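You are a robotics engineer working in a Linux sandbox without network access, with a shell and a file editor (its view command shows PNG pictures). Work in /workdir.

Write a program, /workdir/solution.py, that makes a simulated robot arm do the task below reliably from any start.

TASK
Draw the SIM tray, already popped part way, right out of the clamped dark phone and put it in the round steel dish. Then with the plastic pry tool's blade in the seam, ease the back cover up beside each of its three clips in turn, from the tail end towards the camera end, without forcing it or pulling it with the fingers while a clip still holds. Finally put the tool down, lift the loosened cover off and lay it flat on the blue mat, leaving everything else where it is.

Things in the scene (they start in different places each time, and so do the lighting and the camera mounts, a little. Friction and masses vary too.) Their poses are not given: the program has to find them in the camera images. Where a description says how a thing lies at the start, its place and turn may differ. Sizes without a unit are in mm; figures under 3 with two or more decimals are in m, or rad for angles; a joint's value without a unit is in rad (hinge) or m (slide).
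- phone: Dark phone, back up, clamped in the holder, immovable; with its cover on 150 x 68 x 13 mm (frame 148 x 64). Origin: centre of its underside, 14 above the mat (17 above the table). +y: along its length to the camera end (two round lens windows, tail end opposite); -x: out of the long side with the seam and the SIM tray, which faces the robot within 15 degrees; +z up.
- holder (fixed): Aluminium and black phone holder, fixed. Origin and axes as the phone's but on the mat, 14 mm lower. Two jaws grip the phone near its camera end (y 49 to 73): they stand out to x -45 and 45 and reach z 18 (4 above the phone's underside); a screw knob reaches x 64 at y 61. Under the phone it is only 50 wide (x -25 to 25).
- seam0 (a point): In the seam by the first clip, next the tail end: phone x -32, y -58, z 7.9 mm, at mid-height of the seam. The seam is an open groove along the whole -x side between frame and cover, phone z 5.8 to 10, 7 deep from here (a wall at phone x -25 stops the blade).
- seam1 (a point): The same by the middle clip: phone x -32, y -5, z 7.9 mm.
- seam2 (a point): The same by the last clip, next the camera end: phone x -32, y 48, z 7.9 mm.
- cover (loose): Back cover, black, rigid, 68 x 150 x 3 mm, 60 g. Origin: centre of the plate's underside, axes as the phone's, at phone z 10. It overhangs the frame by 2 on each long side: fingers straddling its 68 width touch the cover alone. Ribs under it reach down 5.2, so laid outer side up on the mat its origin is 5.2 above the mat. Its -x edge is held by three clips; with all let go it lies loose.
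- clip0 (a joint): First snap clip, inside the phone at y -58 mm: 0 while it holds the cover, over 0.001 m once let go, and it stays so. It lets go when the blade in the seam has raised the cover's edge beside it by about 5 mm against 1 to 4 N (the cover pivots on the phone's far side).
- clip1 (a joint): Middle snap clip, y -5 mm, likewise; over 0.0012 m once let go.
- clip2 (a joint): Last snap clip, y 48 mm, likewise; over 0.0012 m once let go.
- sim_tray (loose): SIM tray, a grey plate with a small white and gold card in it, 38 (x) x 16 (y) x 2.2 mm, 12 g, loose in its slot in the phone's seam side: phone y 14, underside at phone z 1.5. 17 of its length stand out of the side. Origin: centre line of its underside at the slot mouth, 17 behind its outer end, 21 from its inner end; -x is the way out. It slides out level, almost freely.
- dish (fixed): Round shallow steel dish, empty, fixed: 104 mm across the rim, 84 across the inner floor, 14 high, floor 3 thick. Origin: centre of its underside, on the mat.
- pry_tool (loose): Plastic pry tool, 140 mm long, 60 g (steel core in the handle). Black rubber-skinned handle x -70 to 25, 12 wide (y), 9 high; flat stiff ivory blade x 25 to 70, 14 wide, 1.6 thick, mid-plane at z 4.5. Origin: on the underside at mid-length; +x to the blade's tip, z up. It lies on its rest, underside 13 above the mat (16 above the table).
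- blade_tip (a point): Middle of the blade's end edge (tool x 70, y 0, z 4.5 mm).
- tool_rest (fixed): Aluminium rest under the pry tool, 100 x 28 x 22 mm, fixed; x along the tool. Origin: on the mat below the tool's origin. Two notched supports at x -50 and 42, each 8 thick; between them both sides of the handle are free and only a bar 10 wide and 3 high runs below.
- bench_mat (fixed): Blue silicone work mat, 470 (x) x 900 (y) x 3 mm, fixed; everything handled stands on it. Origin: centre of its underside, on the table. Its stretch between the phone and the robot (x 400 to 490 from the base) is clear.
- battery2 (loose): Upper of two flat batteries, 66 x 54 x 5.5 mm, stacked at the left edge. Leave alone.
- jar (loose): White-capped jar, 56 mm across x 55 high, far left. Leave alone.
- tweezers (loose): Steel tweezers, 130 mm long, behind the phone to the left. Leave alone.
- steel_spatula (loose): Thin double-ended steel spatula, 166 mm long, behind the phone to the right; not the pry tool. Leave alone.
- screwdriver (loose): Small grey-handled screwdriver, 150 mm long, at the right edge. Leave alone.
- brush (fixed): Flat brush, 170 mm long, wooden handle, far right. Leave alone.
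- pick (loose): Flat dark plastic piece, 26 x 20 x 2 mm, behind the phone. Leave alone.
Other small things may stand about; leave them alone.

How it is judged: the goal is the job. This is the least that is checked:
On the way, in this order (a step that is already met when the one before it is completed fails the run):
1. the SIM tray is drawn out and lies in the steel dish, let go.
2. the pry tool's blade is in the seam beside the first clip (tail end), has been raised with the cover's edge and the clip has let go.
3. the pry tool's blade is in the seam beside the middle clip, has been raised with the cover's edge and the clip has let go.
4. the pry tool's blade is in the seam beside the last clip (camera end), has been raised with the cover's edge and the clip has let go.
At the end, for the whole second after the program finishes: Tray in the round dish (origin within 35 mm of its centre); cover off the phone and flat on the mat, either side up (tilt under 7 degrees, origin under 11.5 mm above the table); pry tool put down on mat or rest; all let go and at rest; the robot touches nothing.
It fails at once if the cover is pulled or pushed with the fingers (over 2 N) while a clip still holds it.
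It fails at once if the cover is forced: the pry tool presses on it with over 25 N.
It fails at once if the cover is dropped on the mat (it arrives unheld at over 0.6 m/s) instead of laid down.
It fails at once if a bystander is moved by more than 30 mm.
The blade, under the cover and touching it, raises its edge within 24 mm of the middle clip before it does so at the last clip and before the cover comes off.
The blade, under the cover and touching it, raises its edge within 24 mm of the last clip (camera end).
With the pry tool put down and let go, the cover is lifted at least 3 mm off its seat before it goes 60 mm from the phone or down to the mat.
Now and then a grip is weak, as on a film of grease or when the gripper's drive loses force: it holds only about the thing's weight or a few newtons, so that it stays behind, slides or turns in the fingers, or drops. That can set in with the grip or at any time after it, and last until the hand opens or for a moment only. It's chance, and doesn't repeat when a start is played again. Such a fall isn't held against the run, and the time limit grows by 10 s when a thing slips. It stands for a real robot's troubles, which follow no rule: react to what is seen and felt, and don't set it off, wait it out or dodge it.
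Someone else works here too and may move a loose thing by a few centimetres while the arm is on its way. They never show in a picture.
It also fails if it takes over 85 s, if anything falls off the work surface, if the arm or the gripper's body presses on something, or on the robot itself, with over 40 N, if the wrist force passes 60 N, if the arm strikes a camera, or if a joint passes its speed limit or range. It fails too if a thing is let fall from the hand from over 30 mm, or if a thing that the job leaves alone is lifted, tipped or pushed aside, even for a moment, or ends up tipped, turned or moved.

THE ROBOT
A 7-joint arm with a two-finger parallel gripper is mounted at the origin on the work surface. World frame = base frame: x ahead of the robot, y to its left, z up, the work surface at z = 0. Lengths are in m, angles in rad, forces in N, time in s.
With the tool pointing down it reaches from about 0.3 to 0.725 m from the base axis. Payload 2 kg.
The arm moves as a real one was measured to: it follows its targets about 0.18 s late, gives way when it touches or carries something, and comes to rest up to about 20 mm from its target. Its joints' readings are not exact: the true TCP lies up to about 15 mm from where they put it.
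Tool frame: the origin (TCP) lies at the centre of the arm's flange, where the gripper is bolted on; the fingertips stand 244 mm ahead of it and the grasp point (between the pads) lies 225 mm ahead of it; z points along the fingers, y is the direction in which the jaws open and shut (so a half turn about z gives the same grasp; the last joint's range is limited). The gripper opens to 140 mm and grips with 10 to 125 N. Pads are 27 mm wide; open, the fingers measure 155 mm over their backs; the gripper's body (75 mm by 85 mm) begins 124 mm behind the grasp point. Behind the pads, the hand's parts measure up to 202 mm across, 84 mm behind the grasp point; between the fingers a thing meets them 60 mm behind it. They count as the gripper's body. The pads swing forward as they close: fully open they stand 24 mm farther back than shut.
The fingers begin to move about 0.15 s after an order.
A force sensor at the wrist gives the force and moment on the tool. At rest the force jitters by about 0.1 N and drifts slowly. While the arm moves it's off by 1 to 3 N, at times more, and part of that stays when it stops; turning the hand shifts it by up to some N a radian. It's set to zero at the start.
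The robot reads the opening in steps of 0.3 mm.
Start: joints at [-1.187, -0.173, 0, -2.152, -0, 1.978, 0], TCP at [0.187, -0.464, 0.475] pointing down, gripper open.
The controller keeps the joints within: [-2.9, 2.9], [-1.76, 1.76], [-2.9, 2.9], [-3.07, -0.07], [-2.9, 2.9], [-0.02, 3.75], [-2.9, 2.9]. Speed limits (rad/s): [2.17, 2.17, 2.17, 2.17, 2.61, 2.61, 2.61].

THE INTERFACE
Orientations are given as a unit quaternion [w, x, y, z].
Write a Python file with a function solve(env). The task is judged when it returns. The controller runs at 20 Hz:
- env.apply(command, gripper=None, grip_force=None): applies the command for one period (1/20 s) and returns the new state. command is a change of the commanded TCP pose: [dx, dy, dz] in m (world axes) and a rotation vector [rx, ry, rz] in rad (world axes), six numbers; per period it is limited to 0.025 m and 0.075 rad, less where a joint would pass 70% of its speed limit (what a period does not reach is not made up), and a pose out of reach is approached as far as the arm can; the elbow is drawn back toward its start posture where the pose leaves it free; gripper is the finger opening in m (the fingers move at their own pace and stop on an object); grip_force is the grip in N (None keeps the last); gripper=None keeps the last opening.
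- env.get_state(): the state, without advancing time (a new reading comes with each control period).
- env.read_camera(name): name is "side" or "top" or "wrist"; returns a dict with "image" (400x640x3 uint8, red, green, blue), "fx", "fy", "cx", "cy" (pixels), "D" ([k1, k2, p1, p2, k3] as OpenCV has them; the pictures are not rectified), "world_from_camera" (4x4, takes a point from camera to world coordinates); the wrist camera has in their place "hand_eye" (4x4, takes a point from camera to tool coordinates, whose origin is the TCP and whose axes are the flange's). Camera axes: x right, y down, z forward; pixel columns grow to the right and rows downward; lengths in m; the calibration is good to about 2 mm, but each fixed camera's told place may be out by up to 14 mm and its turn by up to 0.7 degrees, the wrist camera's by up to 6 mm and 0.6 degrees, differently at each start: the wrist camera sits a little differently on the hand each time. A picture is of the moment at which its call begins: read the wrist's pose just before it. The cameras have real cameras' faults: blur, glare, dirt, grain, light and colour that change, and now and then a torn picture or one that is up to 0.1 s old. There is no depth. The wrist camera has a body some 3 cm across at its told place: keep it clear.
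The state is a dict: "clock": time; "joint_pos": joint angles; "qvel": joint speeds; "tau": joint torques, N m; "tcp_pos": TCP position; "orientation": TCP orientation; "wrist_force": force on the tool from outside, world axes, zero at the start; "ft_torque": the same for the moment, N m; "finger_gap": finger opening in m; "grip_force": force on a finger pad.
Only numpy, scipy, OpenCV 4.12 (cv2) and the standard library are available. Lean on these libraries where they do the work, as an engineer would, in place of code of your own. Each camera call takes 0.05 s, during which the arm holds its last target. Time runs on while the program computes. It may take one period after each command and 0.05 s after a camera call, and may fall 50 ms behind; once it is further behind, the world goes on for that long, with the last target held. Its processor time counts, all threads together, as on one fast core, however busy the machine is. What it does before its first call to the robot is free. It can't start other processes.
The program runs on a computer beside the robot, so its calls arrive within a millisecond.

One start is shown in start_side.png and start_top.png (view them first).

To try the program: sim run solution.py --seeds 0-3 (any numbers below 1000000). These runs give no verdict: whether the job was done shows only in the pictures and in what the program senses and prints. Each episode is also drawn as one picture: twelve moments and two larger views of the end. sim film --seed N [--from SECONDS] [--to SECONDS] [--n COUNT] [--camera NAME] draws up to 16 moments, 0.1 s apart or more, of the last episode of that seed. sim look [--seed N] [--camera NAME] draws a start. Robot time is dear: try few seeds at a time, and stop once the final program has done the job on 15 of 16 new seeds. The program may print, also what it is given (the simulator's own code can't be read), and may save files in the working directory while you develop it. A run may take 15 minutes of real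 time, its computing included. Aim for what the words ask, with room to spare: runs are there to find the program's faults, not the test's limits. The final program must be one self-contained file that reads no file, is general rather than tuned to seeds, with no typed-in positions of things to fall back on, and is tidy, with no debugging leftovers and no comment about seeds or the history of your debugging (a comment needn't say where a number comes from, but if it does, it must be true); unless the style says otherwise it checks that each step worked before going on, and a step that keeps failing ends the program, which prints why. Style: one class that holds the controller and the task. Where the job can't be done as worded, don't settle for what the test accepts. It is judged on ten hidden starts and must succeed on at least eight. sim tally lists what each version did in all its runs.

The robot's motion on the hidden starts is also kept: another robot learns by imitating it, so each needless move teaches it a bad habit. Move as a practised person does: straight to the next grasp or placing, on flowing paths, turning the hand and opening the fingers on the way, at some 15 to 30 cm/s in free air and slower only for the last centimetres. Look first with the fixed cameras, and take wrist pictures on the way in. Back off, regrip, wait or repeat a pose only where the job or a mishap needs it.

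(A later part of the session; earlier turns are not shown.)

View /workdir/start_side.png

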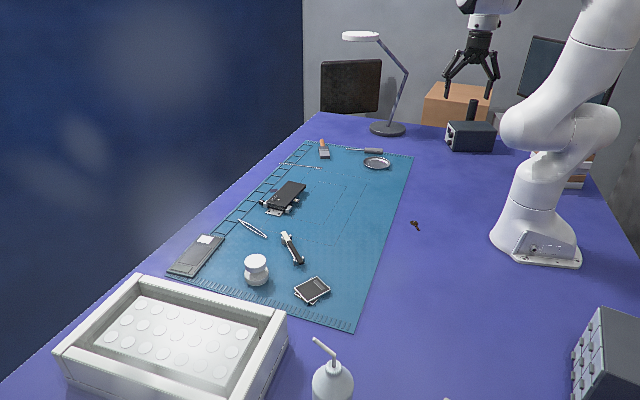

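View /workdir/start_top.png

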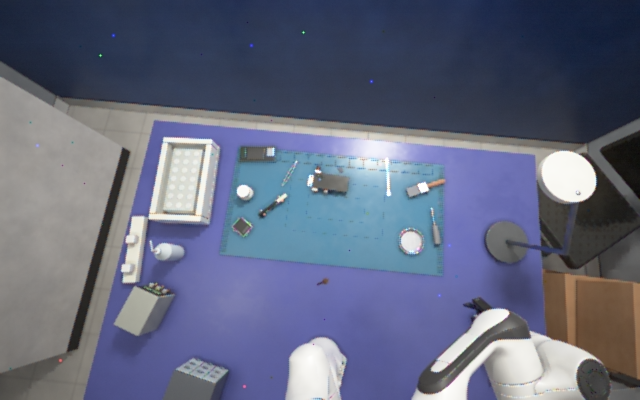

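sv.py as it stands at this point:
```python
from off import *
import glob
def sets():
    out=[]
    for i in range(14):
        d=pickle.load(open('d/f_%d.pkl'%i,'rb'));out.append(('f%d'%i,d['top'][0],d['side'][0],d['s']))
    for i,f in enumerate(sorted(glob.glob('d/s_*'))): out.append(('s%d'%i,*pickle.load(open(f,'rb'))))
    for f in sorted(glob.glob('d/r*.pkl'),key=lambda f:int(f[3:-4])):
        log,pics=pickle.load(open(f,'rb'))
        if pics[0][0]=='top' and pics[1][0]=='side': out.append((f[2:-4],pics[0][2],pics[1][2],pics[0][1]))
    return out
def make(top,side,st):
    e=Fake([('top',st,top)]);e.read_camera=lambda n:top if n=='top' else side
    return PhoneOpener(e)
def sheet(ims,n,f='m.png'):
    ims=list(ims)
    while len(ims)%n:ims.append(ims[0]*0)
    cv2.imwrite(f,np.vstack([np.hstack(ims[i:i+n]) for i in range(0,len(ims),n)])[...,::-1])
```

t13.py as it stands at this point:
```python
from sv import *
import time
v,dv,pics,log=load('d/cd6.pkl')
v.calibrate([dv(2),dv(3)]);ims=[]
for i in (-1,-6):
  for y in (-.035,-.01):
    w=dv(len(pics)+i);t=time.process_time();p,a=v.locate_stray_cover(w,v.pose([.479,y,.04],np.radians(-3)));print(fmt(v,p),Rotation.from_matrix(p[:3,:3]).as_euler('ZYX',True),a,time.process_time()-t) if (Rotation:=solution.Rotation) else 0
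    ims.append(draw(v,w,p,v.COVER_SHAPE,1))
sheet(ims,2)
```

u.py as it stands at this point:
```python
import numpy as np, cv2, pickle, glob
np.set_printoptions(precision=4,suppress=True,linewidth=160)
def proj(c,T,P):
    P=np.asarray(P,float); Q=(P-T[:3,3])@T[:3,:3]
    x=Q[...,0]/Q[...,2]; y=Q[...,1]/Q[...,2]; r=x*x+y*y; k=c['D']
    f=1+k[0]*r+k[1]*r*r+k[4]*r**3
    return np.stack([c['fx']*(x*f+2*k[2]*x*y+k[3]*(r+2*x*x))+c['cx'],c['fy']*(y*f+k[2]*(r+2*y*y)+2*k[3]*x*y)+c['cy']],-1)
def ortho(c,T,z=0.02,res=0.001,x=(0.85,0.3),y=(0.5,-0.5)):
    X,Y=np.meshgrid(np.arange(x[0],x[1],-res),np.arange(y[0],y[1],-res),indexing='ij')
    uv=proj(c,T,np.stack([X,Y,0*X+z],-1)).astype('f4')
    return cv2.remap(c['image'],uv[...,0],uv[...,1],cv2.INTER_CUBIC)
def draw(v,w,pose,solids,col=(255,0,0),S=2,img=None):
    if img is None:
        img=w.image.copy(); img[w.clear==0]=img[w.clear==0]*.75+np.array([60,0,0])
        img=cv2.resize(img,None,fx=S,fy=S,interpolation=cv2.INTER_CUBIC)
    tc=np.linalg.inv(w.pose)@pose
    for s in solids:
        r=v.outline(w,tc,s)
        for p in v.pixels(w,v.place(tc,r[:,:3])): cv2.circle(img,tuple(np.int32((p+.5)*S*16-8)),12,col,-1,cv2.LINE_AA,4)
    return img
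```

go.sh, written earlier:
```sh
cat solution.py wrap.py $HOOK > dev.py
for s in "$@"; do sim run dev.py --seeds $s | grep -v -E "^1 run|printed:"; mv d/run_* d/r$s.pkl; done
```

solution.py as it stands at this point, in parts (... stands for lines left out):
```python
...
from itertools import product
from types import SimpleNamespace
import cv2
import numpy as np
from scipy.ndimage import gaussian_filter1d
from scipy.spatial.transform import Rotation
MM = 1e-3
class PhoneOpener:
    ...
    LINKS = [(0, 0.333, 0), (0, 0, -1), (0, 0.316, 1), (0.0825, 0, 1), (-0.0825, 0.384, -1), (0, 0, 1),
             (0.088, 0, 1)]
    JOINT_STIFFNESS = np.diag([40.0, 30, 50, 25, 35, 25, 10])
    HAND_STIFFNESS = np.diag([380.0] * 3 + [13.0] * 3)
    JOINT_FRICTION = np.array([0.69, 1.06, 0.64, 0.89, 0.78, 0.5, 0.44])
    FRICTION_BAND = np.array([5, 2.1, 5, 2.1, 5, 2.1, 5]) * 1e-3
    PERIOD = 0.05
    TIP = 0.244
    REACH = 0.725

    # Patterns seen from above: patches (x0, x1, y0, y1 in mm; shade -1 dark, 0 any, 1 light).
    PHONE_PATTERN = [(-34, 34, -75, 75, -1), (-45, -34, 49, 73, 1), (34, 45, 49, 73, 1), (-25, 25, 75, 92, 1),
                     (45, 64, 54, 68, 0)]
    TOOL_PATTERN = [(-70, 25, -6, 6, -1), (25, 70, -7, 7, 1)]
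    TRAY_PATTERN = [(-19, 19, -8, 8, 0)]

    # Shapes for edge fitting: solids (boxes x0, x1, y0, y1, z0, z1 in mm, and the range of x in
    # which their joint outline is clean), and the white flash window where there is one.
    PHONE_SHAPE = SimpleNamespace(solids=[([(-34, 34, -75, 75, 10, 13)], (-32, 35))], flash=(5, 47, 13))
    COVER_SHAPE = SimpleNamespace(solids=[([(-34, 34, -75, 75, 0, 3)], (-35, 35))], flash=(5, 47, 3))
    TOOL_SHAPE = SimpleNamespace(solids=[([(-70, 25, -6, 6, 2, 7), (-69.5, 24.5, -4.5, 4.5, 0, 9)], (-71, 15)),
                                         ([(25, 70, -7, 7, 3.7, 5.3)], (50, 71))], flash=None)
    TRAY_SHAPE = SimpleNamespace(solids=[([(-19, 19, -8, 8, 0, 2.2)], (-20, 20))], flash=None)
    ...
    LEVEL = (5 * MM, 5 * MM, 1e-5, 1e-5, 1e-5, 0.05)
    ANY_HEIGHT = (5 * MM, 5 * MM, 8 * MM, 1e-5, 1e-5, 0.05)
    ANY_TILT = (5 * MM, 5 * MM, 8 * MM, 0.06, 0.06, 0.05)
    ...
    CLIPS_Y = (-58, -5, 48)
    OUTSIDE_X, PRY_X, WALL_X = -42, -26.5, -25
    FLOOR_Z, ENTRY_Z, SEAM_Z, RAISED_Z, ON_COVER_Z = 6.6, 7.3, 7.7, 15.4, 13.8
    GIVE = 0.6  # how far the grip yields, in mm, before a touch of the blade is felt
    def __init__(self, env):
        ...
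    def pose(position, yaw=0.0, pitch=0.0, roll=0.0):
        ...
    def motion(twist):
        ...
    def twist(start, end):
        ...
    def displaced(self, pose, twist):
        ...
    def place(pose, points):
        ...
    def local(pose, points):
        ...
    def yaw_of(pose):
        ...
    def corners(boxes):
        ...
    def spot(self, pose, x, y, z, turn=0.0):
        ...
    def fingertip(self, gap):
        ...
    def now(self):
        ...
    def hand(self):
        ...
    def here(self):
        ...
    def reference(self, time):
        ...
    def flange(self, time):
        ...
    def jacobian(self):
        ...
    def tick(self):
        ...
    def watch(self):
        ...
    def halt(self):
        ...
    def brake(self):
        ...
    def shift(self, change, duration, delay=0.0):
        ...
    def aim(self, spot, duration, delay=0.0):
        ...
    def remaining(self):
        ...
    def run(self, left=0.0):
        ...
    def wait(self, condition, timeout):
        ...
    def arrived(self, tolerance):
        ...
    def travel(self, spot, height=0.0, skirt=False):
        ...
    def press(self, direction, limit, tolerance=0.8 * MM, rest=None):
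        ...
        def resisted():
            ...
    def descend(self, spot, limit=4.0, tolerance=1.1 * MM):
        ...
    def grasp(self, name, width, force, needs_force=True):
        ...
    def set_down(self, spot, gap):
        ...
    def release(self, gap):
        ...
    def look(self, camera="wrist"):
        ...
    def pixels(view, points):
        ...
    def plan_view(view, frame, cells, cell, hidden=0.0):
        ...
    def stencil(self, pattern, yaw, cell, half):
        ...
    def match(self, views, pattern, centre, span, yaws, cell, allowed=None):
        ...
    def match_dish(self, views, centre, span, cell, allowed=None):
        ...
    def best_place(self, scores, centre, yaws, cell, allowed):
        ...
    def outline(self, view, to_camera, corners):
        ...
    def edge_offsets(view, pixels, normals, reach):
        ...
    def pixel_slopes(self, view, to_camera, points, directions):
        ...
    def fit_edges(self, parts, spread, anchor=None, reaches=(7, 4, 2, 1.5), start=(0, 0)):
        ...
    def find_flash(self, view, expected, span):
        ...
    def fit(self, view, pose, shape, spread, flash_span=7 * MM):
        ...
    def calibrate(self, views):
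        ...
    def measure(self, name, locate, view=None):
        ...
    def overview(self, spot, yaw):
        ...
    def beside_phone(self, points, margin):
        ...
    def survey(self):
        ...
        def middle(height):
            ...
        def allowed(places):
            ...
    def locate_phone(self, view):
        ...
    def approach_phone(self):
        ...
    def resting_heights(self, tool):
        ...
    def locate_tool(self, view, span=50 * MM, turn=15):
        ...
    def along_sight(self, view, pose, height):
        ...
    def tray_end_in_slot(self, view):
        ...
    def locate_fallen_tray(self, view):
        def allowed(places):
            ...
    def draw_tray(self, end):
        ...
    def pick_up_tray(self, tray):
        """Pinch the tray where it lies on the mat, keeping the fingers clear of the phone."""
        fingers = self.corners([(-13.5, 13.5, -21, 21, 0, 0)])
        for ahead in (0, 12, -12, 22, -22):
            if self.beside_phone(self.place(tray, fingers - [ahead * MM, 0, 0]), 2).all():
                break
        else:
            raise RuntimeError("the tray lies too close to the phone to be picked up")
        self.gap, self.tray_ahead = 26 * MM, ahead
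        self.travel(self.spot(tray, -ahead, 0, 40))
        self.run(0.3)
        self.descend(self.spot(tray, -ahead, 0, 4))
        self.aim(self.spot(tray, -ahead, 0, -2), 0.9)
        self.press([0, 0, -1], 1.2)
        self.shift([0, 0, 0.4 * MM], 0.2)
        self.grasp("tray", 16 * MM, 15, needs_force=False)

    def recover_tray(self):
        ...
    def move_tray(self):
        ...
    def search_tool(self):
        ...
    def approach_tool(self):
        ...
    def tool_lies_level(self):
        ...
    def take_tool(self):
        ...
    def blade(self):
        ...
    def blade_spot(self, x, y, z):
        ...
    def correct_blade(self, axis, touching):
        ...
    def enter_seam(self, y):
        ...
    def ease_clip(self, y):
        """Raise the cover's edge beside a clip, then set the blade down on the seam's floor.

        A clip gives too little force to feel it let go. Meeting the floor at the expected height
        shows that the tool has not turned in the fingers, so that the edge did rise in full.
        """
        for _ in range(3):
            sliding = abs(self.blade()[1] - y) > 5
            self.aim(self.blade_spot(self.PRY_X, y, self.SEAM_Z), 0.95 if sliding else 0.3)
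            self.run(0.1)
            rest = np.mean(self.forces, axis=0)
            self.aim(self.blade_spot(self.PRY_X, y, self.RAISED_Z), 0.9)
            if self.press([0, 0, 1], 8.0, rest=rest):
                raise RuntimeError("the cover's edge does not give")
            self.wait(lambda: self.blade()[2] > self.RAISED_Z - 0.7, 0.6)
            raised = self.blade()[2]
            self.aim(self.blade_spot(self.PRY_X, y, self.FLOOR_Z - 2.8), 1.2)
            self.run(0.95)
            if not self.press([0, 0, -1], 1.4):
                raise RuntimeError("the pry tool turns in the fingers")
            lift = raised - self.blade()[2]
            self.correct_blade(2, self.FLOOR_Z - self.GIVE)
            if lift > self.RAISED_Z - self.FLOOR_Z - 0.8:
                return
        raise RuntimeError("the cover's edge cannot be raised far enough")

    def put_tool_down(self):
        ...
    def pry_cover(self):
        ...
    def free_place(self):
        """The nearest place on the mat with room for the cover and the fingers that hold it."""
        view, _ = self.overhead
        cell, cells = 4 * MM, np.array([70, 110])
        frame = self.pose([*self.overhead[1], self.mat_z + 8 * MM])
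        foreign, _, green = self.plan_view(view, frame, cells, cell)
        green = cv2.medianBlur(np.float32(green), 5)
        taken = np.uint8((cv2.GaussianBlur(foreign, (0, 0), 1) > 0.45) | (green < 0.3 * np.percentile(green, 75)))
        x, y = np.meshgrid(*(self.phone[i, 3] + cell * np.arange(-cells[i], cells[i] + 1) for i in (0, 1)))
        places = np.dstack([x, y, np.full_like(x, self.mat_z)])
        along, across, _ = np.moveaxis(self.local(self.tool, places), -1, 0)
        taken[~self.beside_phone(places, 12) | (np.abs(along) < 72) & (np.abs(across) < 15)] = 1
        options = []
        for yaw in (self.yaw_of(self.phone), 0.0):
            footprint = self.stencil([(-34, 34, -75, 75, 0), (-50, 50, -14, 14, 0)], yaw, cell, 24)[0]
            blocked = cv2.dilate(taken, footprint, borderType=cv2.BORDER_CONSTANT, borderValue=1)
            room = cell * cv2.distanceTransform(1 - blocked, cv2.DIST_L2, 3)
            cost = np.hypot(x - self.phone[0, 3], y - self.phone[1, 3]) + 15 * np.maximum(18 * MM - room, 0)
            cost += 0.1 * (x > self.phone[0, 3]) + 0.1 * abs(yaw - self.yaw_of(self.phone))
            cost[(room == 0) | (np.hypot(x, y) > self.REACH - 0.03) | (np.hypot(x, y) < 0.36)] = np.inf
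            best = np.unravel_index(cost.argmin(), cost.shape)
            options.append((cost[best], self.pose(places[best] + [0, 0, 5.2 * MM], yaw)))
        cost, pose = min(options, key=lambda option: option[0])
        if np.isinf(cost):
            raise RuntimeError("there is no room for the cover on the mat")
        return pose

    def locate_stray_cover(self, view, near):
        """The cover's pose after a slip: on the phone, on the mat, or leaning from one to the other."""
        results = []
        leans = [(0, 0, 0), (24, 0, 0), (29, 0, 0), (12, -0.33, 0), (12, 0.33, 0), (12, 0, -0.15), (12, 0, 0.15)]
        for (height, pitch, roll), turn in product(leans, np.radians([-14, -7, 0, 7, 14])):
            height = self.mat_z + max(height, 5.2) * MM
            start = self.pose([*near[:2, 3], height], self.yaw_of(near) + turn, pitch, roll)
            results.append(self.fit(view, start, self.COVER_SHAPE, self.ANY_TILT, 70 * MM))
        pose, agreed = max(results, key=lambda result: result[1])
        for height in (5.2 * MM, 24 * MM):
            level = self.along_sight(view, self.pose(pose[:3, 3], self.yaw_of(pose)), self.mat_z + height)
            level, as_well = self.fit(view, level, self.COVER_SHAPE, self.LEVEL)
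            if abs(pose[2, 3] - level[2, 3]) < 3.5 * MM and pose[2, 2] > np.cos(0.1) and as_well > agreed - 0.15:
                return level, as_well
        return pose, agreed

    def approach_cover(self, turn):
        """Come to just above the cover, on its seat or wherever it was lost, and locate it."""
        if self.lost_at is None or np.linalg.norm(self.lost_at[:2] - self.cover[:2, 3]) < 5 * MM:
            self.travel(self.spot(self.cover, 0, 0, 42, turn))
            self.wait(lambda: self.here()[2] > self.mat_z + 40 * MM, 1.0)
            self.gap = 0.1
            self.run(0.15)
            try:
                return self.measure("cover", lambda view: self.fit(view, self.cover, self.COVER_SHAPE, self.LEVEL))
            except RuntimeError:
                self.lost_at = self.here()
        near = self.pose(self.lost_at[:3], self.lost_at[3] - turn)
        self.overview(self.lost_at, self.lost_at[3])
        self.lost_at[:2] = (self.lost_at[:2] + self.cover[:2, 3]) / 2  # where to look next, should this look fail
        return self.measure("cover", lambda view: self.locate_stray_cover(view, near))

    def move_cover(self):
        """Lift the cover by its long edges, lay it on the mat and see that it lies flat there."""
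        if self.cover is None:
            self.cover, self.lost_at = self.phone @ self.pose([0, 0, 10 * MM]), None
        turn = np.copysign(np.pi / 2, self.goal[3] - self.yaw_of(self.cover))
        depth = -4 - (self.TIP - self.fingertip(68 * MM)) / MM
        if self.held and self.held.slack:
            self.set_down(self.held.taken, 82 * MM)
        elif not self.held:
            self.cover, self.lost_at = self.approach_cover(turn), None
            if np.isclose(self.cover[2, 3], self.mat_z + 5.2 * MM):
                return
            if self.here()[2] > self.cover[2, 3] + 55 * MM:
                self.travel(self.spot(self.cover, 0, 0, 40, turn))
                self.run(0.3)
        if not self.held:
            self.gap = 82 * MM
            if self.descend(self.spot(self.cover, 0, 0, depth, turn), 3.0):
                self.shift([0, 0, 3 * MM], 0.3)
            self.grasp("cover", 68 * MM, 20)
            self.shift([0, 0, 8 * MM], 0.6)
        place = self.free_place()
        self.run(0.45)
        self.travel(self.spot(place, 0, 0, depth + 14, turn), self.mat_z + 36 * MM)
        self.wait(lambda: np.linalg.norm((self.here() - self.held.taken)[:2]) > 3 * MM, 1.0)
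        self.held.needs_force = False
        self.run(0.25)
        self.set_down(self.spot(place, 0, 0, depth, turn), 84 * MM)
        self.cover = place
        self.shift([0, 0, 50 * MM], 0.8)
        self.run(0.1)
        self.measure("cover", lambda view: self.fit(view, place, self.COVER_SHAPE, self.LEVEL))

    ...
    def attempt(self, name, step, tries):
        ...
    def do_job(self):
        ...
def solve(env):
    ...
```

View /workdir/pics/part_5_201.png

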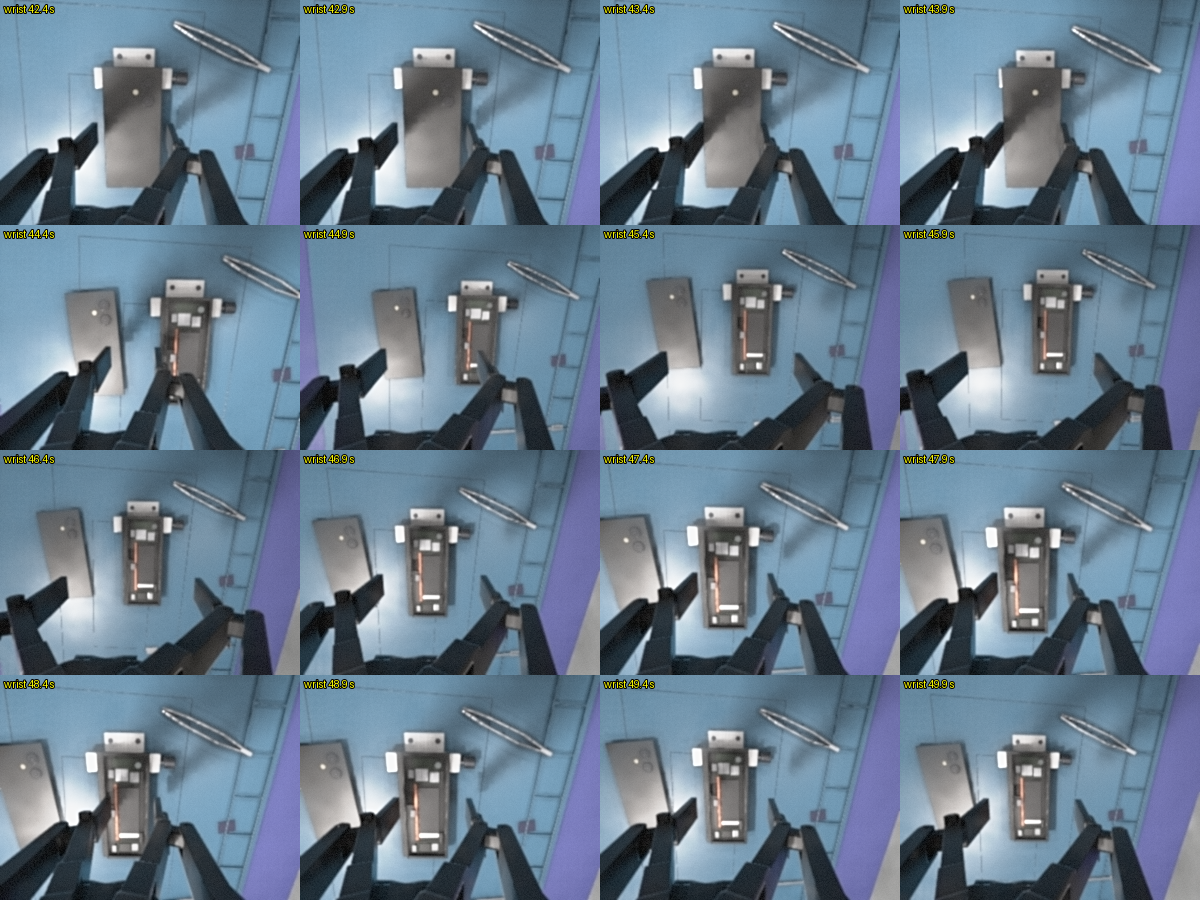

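```bash
cd /workdir && cp solution.py v72.py && python3 - <<'E'
s=open('solution.py').read()
s=s.replace('''    TRAY_PATTERN = [(-19, 19, -8, 8, 0)]
''','''    TRAY_PATTERN = [(-19, 19, -8, 8, 0)]
    COVER_PATTERN = [(-34, 34, -75, 75, 0)]
''')
s=s.replace('''self.stencil([(-34, 34, -75, 75, 0), (-50, 50, -14, 14, 0)], yaw''','''self.stencil([*self.COVER_PATTERN, (-50, 50, -14, 14, 0)], yaw''')
old=s[s.index("    def locate_stray_cover("):s.index("    def approach_cover(")]
new='''    def locate_cover(self, view, start, spread=LEVEL, flash_span=7 * MM):
        """Fit the cover. The bare phone has much the same outline, but is not plain inside it."""
        pose, agreed = self.fit(view, start, self.COVER_SHAPE, spread, flash_span)
        x, y = np.mgrid[-28:29:2, -68:37:2]
        inside = self.place(np.linalg.inv(view.pose) @ pose, MM * np.dstack([x, y, np.full_like(x, 3)]))
        grid = np.float32(self.pixels(view, inside))
        light = cv2.GaussianBlur(cv2.remap(view.image, grid, None, cv2.INTER_LINEAR).mean(2), (3, 3), 0)
        seen = cv2.erode(cv2.remap(view.clear, grid, None, cv2.INTER_NEAREST), np.ones((5, 5), np.uint8)) > 0
        busy = (np.hypot(*np.gradient(light)) > 14) & seen
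        self.dbg = busy.sum() / max(seen.sum(), 1)
        return pose, agreed if busy.sum() < 0.05 * seen.sum() else 0.0

    def locate_stray_cover(self, view, near):
        """The cover's pose after a slip: on the phone, on the mat, or leaning from one to the other."""
        yaws = self.yaw_of(near) + np.radians(np.arange(-60, 61, 6))
        aside, _ = self.match([view], self.COVER_PATTERN, np.r_[near[:2, 3], self.mat_z + 10 * MM], 0.16, yaws, 4 * MM,
                              lambda places: self.beside_phone(places, 8))
        on_phone = [(self.phone, height, 0, 0, 60 * MM) for height in (24, 29)]
        off_phone = [(aside, height, pitch, roll, 30 * MM) for height, pitch, roll in
                     ((5.2, 0, 0), (14, -0.33, 0), (14, 0.33, 0), (14, 0, -0.15), (14, 0, 0.15))]
        results = []
        for (guess, height, pitch, roll, span), turn in product(on_phone + off_phone, np.radians([-14, -7, 0, 7, 14])):
            start = self.pose([*guess[:2, 3], self.mat_z + height * MM], self.yaw_of(guess) + turn, pitch, roll)
            results.append(self.locate_cover(view, start, self.ANY_TILT, span))
        pose, agreed = max(results, key=lambda result: result[1])
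        for height in (5.2 * MM, 24 * MM):
            level = self.along_sight(view, self.pose(pose[:3, 3], self.yaw_of(pose)), self.mat_z + height)
            level, as_well = self.locate_cover(view, level)
            if abs(pose[2, 3] - level[2, 3]) < 6 * MM and pose[2, 2] > np.cos(0.13) and as_well > agreed - 0.15:
                return level, as_well
        return pose, agreed

'''
s=s.replace(old,new)
s=s.replace("self.fit(view, self.cover, self.COVER_SHAPE, self.LEVEL))","self.locate_cover(view, self.cover))")
s=s.replace("self.fit(view, place, self.COVER_SHAPE, self.LEVEL))","self.locate_cover(view, place))")
open('solution.py','w').write(s)
E
cat > t13.py <<'E'
from sv import *
import time,sys
R=solution.Rotation
ims=[]
for f in sys.argv[1:]:
    v,dv,pics,log=load('d/%s.pkl'%f);rc=v.env.read_camera;v.env.read_camera=lambda n:pics[n!='top'][2];v.survey();v.env.read_camera=rc
    v.calibrate([dv(2),dv(3)]);v.phone=v.locate_phone(dv(3))[0]
    seat=v.phone@v.pose([0,0,.01])
    ks=[i for i,p in enumerate(pics) if p[0]=='wrist' and abs(p[1]['finger_gap']-.1)<.003]
    for k in ks[:1]: p,a=v.locate_cover(dv(k),seat);print(f,'seat',a,'busy %.3f'%v.dbg)
    w=dv(len(pics)-1);p,a=v.locate_cover(w,seat);print(f,'bare? %.2f busy %.3f'%(a,v.dbg))
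    t=time.process_time();p,a=v.locate_stray_cover(w,seat@v.pose([-.02,0,0]));t=time.process_time()-t;v.locate_cover(w,p)
    print('    stray',fmt(v,p),R.from_matrix(p[:3,:3]).as_euler('ZYX',True),'%.2f busy %.3f t %.2f'%(a,v.dbg,t))
    ims.append(cv2.resize(draw(v,w,p,v.COVER_SHAPE,1),None,fx=.7,fy=.7))
sheet(ims,4)
E
python3 t13.py cd6 r2 r4 r7 r8 r9 r12 r13
```

View /workdir/m.png

```text
cd6 seat 0.9578947368421052 busy 0.000
cd6 bare? 0.59 busy 0.000
    stray [483.4 -12.7  27. ] -2.44 [-2.4406  0.      0.    ] 0.79 busy 0.000 t 0.27
r2 seat 0.6842105263157895 busy 0.000
r2 bare? 0.00 busy 0.144
    stray [490.1  77.    8.2] -7.57 [-7.5655 -0.     -0.    ] 1.00 busy 0.000 t 0.29
r4 seat 0.8068181818181818 busy 0.000
r4 bare? 0.00 busy 0.240
    stray [437.7  63.3   8.2] -11.85 [-11.8461   0.      -0.    ] 0.99 busy 0.000 t 0.49
r7 seat 0.7802197802197802 busy 0.000
r7 bare? 0.00 busy 0.136
    stray [448.6  72.4   8.2] -7.31 [-7.3098 -0.     -0.    ] 0.86 busy 0.000 t 0.27
r8 seat 0.7692307692307693 busy 0.000
r8 bare? 0.00 busy 0.167
    stray [540.4  77.2   8.2] 17.77 [17.7661 -0.      0.    ] 0.92 busy 0.000 t 0.32
r9 seat 0.75 busy 0.000
r9 bare? 0.00 busy 0.130
    stray [ 402.2 -211.7    8.2] 8.20 [ 8.1967 -0.     -0.    ] 0.99 busy 0.000 t 0.30
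r12 seat 0.8478260869565217 busy 0.000
r12 bare? 0.00 busy 0.199
    stray [508.4  68.9   8.2] -9.32 [-9.3242 -0.     -0.    ] 0.97 busy 0.000 t 0.31
r13 seat 0.7052631578947368 busy 0.000
r13 bare? 0.00 busy 0.204
    stray [538.9  42.7   8.2] -6.56 [-6.5644 -0.     -0.    ] 0.84 busy 0.001 t 0.35
```

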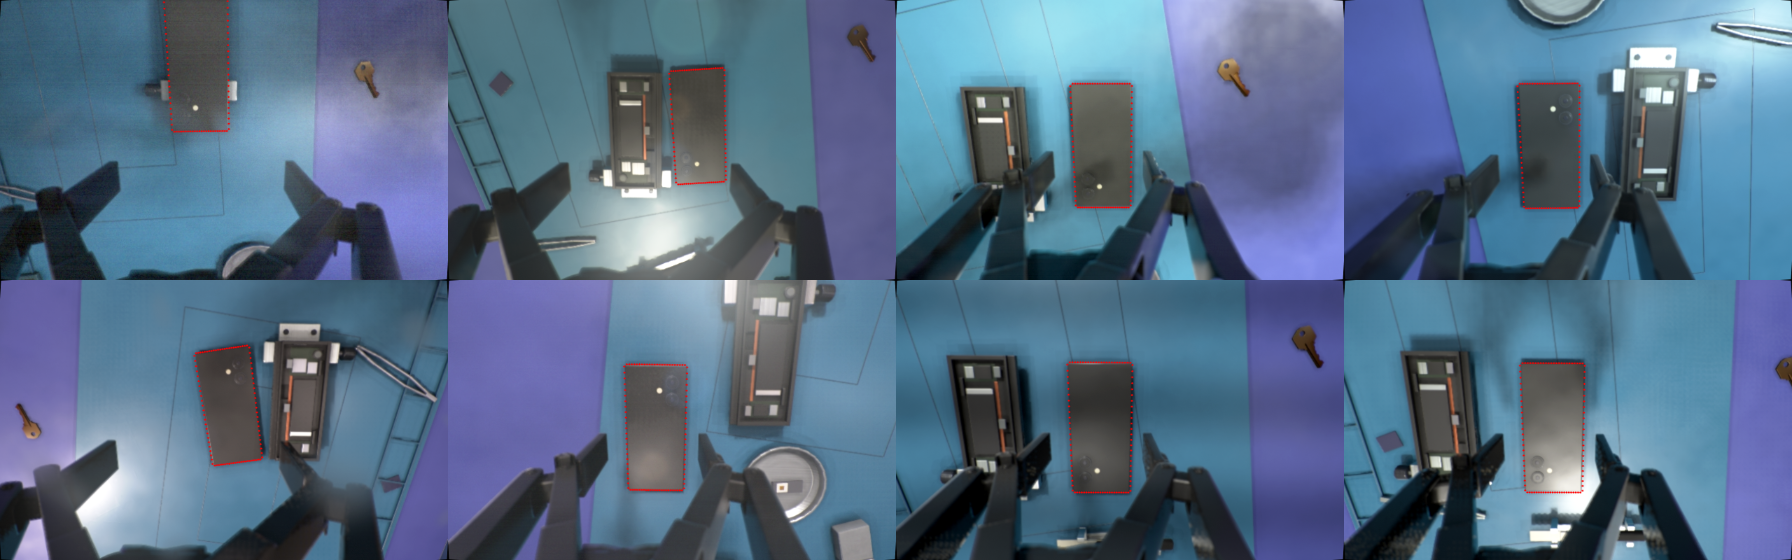

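```bash
cd /workdir && python3 - <<'E'
s=open('solution.py').read()
s=s.replace("        self.dbg = busy.sum() / max(seen.sum(), 1)\n","")
s=s.replace("busy.sum() < 0.05 * seen.sum()","busy.sum() < 0.04 * seen.sum()")
s=s.replace('''            if abs(pose[2, 3] - level[2, 3]) < 6 * MM and pose[2, 2] > np.cos(0.13) and as_well > agreed - 0.15:
''','''            if -7 * MM < pose[2, 3] - level[2, 3] < 4 * MM and pose[2, 2] > np.cos(0.12) and as_well > agreed - 0.15:
''')
open('solution.py','w').write(s)
E
cat > hk2.py <<'E'
_dr={}
def HOOK(s,g,f):
    o=s.o;h=o.held
    for name,cond,dur in DROPS:
        if name not in _dr and h and h.name==name and cond(o): _dr[name]=(o.now,h.width);print('   >>> emulated drop of %s at %.1f'%(name,o.now))
        if name in _dr and o.now<_dr[name][0]+dur: return _dr[name][1]+.012,f
    return g,f
E
(echo "DROPS=[('pry tool',lambda o:len(o.clips_left)==2 and o.blade()[1]>-7,.45),('cover',lambda o:o.here()[2]-o.held.taken[2]>.0125,.3)]"; cat hk2.py) > hk.py; HOOK=hk.py bash go.sh 201
```

```text
seed 201: ran (65.83 s, 0.33 s of it while the program computed)
  peaks (forces smoothed over 0.04 s; joint_speed as a share of its limit): {'wrist_N': 8.98, 'joint_speed': 0.63}
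       4.5 phone [1.0, 1.0] [609.5  51.   17. ] [ 3.4 -0.  -0. ]
       13.7 pry tool [0.97, 0.91] [ 518.1 -213.5   16. ] [-17.  -0.  -0.]
       18.5 blade 0 [-26.  -58.2   6.3] [-1.7  0.1  1.2]
       20.7 blade 2 [-26.6 -58.4   5. ] [-1.2 -0.1  1.2]
       >>> emulated drop of pry tool at 21.6
    21.8 s, prying the cover: the grip on the pry tool went slack
       24.5 descend True [ 0.9 -0.2 14.6]
       26.5 pry tool [0.89, 0.88] [ 526.  -216.3   16. ] [-17.3  -0.   -0. ]
       31.9 blade 0 [-24.4  -5.7   5.8] [-1.6 -0.2  0.2]
    34.2 s, prying the cover: the pry tool turns in the fingers
       39.1 pry tool [0.97, 0.94] [ 517.9 -213.9   16. ] [-17.2  -0.   -0. ]
       44.5 blade 0 [-24.4  -5.7   6.4] [-1.8 -0.4  0.5]
       46.7 blade 2 [-26.4  -5.4   5.2] [-0.9 -0.1  2.2]
       49.5 blade 2 [-26.3  47.6   6. ] [-1.  -0.4  1.9]
       53.1 descend True [-0.1  0.8 -0.5]
       55.7 cover [0.77, 0.81] [609.6  48.7  27. ] [ 3.3 -0.  -0. ]
       56.9 descend False [-0.1 -1.  -0.2]
       >>> emulated drop of cover at 57.8
    58.0 s, moving the cover: the grip on the cover went slack
    58.4 s, moving the cover: the cover slipped out of the fingers
       59.5 cover [0.8, 0.79] [610.6  49.3  27. ] [ 3. -0. -0.]
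       64.5 cover [0.87, 0.85] [493.6  51.5   8.2] [ 3.1 -0.  -0. ]
    Done in 64.5 s.
seed 201 drawn, picture: /workdir/pics/film_73_201.png
```

```bash
cd /workdir && python3 - <<'E'
from u import *
log,pics=pickle.load(open('d/r201.pkl','rb'))
from scipy.spatial.transform import Rotation as R
for l in log[::2]:
    s=l[0]
    if 30<s['clock']<34.4 or 45.7<s['clock']<46.9: print(round(s['clock'],2),np.round((np.array(s['tcp_pos'])+R.from_quat(s['orientation'],scalar_first=True).apply([0,0,.244]))*1e3,1),np.round(R.from_quat(s['orientation'],scalar_first=True).as_euler('ZYX',True)[1],2),np.round(s['wrist_force'],1),np.round(s['ft_torque'],2),round(s['finger_gap']*1e3,1),round(s['grip_force'],1))
E
```

```text
30.08 [488.1  37.9  17. ] -0.03 [-0.2 -0.3 -2.1] [-0.1  -0.02  0.  ] 8.9 48.7
30.18 [487.7  38.1  12.8] 0.11 [-0.5 -0.6 -1.2] [-0.1   0.02  0.  ] 8.9 48.7
30.28 [488.9  38.1  12.8] 0.04 [-0.4 -0.2 -1.2] [-0.12  0.01  0.  ] 8.9 48.7
30.38 [490.3  38.1  14. ] -0.1 [ 0.5  0.3 -0.3] [-0.1 -0.1 -0. ] 8.9 48.7
30.48 [489.6  38.   14.4] 0.0 [ 0.  -0.1 -0.2] [-0.11 -0.01 -0.  ] 8.9 48.7
30.58 [489.4  38.1  14.4] 0.04 [-0.2  0.2 -0.3] [-0.1  -0.04  0.  ] 8.9 48.7
30.68 [489.3  38.1  14.3] 0.04 [ 0.   0.2 -1. ] [-0.11 -0.    0.  ] 8.9 48.7
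30.78 [489.3  38.   14.3] 0.05 [ 0.2  0.2 -0.7] [-0.1  -0.03 -0.01] 8.9 48.7
30.88 [489.5  37.9  14.4] 0.03 [-0.1 -0.1 -0.6] [-0.1 -0.  -0. ] 8.9 48.7
30.98 [490.6  38.   14.6] -0.03 [-0.6 -0.4 -0.7] [-0.1   0.    0.01] 8.9 48.7
31.08 [492.4  38.2  14.7] -0.09 [-0.6  0.3 -0.7] [-0.1  -0.02  0.01] 8.9 48.7
31.18 [494.1  38.2  14.4] -0.06 [-0.4 -0.1 -0.7] [-0.1  -0.01  0.  ] 8.9 48.7
31.28 [496.2  38.3  14.2] -0.03 [ 0.2  0.  -0. ] [-0.11 -0.    0.  ] 8.9 48.7
31.38 [498.7  38.5  14.2] -0.06 [-0.1 -0.2 -0.6] [-0.11  0.01  0.  ] 8.9 48.7
31.48 [499.   38.5  13.9] 0.22 [-1.6 -0.2  0.3] [-0.16  0.44  0.  ] 8.9 48.8
31.58 [501.   38.6  14.1] 0.22 [-0.5 -0.3 -1.3] [-0.12  0.06  0.01] 8.9 48.7
31.68 [504.7  39.   14.3] 0.06 [-0.4 -0.6 -0.9] [-0.11  0.07  0.  ] 8.9 48.7
31.78 [506.8  39.2  13.5] 0.05 [-0.5 -0.2 -0.2] [-0.11  0.05 -0.  ] 8.9 48.7
31.88 [506.8  39.3  13. ] 0.21 [-1.6 -0.2  0. ] [-0.15  0.4  -0.  ] 8.9 48.8
31.98 [506.9  39.3  13.4] 0.29 [-2.2 -0.4 -0.4] [-0.18  0.65 -0.  ] 8.9 48.7
32.08 [506.6  39.3  13.3] 0.31 [-0.2 -0.4 -0.8] [-0.11 -0.01  0.  ] 8.9 48.7
32.18 [506.6  39.4  13.1] 0.19 [-0.  -0.2 -0.7] [-0.1  -0.04 -0.  ] 8.9 48.7
32.28 [506.1  39.3  13.6] 0.1 [-0.3 -0.4 -0.6] [-0.11 -0.04 -0.  ] 8.9 48.7
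32.38 [505.1  39.5  14.6] 0.05 [ 0.3 -0.  -0.9] [-0.11 -0.    0.01] 8.9 48.7
32.48 [504.7  39.7  15.3] -0.0 [ 0.1 -0.2 -0.9] [-0.1   0.05 -0.  ] 8.9 48.7
32.58 [504.8  39.5  15.5] -0.02 [ 0.1 -0.1 -0.9] [-0.09  0.   -0.  ] 8.9 48.7
32.68 [504.7  39.3  16. ] -0.01 [-0.1 -0.2 -1. ] [-0.1  0.  -0. ] 8.9 48.7
32.78 [504.5  39.5  17.4] 0.06 [-0.3  0.1 -1.4] [-0.13  0.08  0.  ] 8.9 48.7
32.88 [504.9  39.4  19.7] 0.01 [-0.2  0.4 -0.7] [-0.1  0.  -0. ] 8.9 48.7
32.98 [505.2  39.4  21.7] -0.07 [-0.2  0.1 -1. ] [-0.1  -0.04  0.  ] 8.9 48.7
33.08 [504.9  39.4  22.5] -0.04 [-0.   0.1 -0.9] [-0.12 -0.03  0.  ] 8.9 48.7
33.18 [504.9  39.4  22.5] -0.03 [ 0.1  0.1 -0.9] [-0.09 -0.03  0.01] 8.9 48.7
33.28 [504.9  39.5  22.5] -0.03 [-0.   0.3 -1.1] [-0.1  -0.04  0.  ] 8.9 48.7
33.38 [504.7  39.5  22.2] -0.0 [-0.1  0.2 -1. ] [-0.1  -0.03  0.01] 8.9 48.7
33.48 [504.6  39.4  21.4] 0.02 [-0.1  0.  -0.6] [-0.1   0.02  0.01] 8.9 48.7
33.58 [504.6  39.4  19.9] 0.04 [ 0.3  0.3 -0.7] [-0.1  -0.   -0.01] 8.9 48.7
33.68 [504.5  39.4  18. ] 0.02 [-0.   0.4 -1.1] [-0.11  0.   -0.  ] 8.9 48.7
33.78 [504.3  39.4  16.2] 0.03 [-0.2  0.5 -0.7] [-0.1  -0.02  0.01] 8.9 48.7
33.88 [504.3  39.5  14.6] 0.04 [ 0.3 -0.5 -0.6] [-0.1   0.03 -0.  ] 8.9 48.7
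33.98 [504.5  39.5  13. ] 0.03 [ 0.5 -0.4 -0.6] [-0.1  -0.01  0.  ] 8.9 48.7
34.08 [504.8  39.5  11.8] -0.01 [-0.1  0.1 -0.9] [-0.1  -0.03  0.  ] 8.9 48.7
34.18 [504.6  39.4  11.1] 0.04 [ 0.   0.1 -0.7] [-0.11 -0.01 -0.  ] 8.9 48.7
34.28 [504.8  39.5  11. ] 0.01 [ 0.1  0.  -0.5] [-0.11  0.   -0.  ] 8.9 48.7
34.38 [504.9  39.5  11. ] -0.0 [ 0.1  0.3 -0.7] [-0.1 -0.  -0. ] 8.9 48.7
45.78 [504.2  39.2  22.7] 0.0 [ 0.1  0.  -0.7] [-0.09 -0.    0.  ] 8.9 48.7
45.88 [504.2  39.4  22.7] 0.01 [ 0.   0.  -0.7] [-0.11 -0.01 -0.  ] 8.9 48.7
45.98 [504.1  39.4  22.5] 0.02 [-0.   0.4 -0.7] [-0.12 -0.03 -0.  ] 8.9 48.7
46.08 [504.1  39.4  21.7] 0.04 [ 0.3 -0.  -0.6] [-0.1   0.01 -0.  ] 8.9 48.7
46.18 [504.1  39.4  20.2] 0.03 [ 0.5  0.2 -0.7] [-0.11 -0.    0.  ] 8.9 48.7
46.28 [503.9  39.3  18.3] 0.02 [ 0.1  0.2 -0.6] [-0.1  -0.04 -0.  ] 8.9 48.7
46.38 [503.9  39.4  16.5] 0.03 [-0.  -0.1 -0.8] [-0.1  -0.01  0.  ] 8.9 48.7
46.48 [504.   39.5  14.9] 0.03 [ 0.1  0.  -0.6] [-0.1  -0.03 -0.  ] 8.9 48.7
46.58 [504.3  39.5  13.5] -0.01 [-0.2  0.2 -0.6] [-0.1  -0.03 -0.  ] 8.9 48.7
46.68 [504.4  39.5  12.5] -0.0 [-0.8  0.2  1.3] [-0.09  0.09  0.  ] 8.9 48.9
46.78 [504.4  39.5  12.4] -0.01 [-0.9  0.2  1.5] [-0.08  0.18  0.01] 8.9 48.9
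46.88 [504.4  39.5  12.4] -0.01 [-0.8 -0.2  1.4] [-0.23  0.14 -0.02] 8.9 48.9
```

```bash
cd /workdir && python3 - <<'E'
s=open('solution.py').read()
s=s.replace('''            if not self.press([0, 0, -1], 1.4):
                raise RuntimeError("the pry tool turns in the fingers")
''','''            if not self.press([0, 0, -1], 1.4):
                self.shift([0, 0, -3 * MM], 0.6)
                if not self.press([0, 0, -1], 1.4):
                    raise RuntimeError("the pry tool turns in the fingers")
''')
old=s[s.index('        """Pinch the tray where it lies on the mat'):s.index("        self.gap, self.tray_ahead = 26 * MM, ahead")]
new='''        """Pinch the tray where it lies on the mat, keeping the fingers clear of the phone and the dish."""
        outline = MM * np.array(list(product((-13.5, 0, 13.5), (-21, -13, 13, 21), [0])))
        for ahead in (0, 12, -12, 22, -22):
            fingers = self.place(tray, outline - [ahead * MM, 0, 0])
            if self.beside_phone(fingers, 2).all() and np.linalg.norm(fingers - self.dish[:3, 3], axis=1).min() > 54 * MM:
                break
        else:
            raise RuntimeError("the tray lies too close to the phone or the dish to be picked up")
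'''
new=new.replace('''            if self.beside_phone(fingers, 2).all() and np.linalg.norm(fingers - self.dish[:3, 3], axis=1).min() > 54 * MM:
''','''            from_dish = np.linalg.norm(fingers - self.dish[:3, 3], axis=1)
            if self.beside_phone(fingers, 2).all() and from_dish.min() > 53 * MM:
''')
s=s.replace(old,new)
open('solution.py','w').write(s)
E
(echo "DROPS=[('tray',lambda o:np.linalg.norm(o.here()[:2]-o.dish[:2,3])<.115,.3),('cover',lambda o:np.linalg.norm((o.here()-o.held.taken)[:2])>.0025,.3)]"; cat hk2.py) > hk.py; HOOK=hk.py bash go.sh 203
```

```text
seed 203: ran (58.13 s, 0.72 s of it while the program computed)
  peaks (forces smoothed over 0.04 s; joint_speed as a share of its limit): {'wrist_N': 10.37, 'joint_speed': 0.52}
       3.8 phone [0.92, 1.0] [498.3 -85.1  17. ] [-7.2 -0.   0. ]
       >>> emulated drop of tray at 8.1
    8.7 s, moving the tray: the tray slipped out of the fingers
       10.1 tray [0.65, 0.65] [497.5 237.8   3. ] [-10.5  -0.    0. ]
       19.2 pry tool [0.97, 0.97] [ 562.7 -314.9   16. ] [13.8 -0.  -0. ]
    22.8 s, prying the cover: the grip on the pry tool went slack
       25.6 descend True [ 0.5 -0.2  2.7]
       27.1 pry tool [0.96, 0.97] [ 562.5 -316.3   16. ] [13.8 -0.  -0. ]
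       32.2 blade 0 [-24.8 -58.4   7.7] [-1.8  0.3  0.4]
       34.4 blade 2 [-25.9 -58.5   5.5] [-0.7  0.2  1.4]
       37.7 blade 2 [-26.1  -5.    5.9] [-1.4  0.3  2. ]
       40.5 blade 2 [-26.2  47.9   6.1] [-1.3  0.3  1.8]
       44.1 descend True [ 0.6  0.2 -0.3]
       46.8 cover [0.81, 0.82] [498.8 -86.   27. ] [-7.6 -0.   0. ]
       >>> emulated drop of cover at 49.0
    49.5 s, moving the cover: the cover slipped out of the fingers
       51.4 cover [0.83, 0.81] [483.8 -66.4  27. ] [-7.6 -0.  -0. ]
       53.0 descend True [ 0.5 -0.5  1.4]
       55.6 descend True [ 0.6 -0.4  3.5]
       56.8 cover [0.8, 0.85] [403.5  32.2   8.2] [-7. -0. -0.]
    Done in 56.8 s.
seed 203 drawn, picture: /workdir/pics/film_74_203.png
```

View /workdir/pics/film_74_203.png

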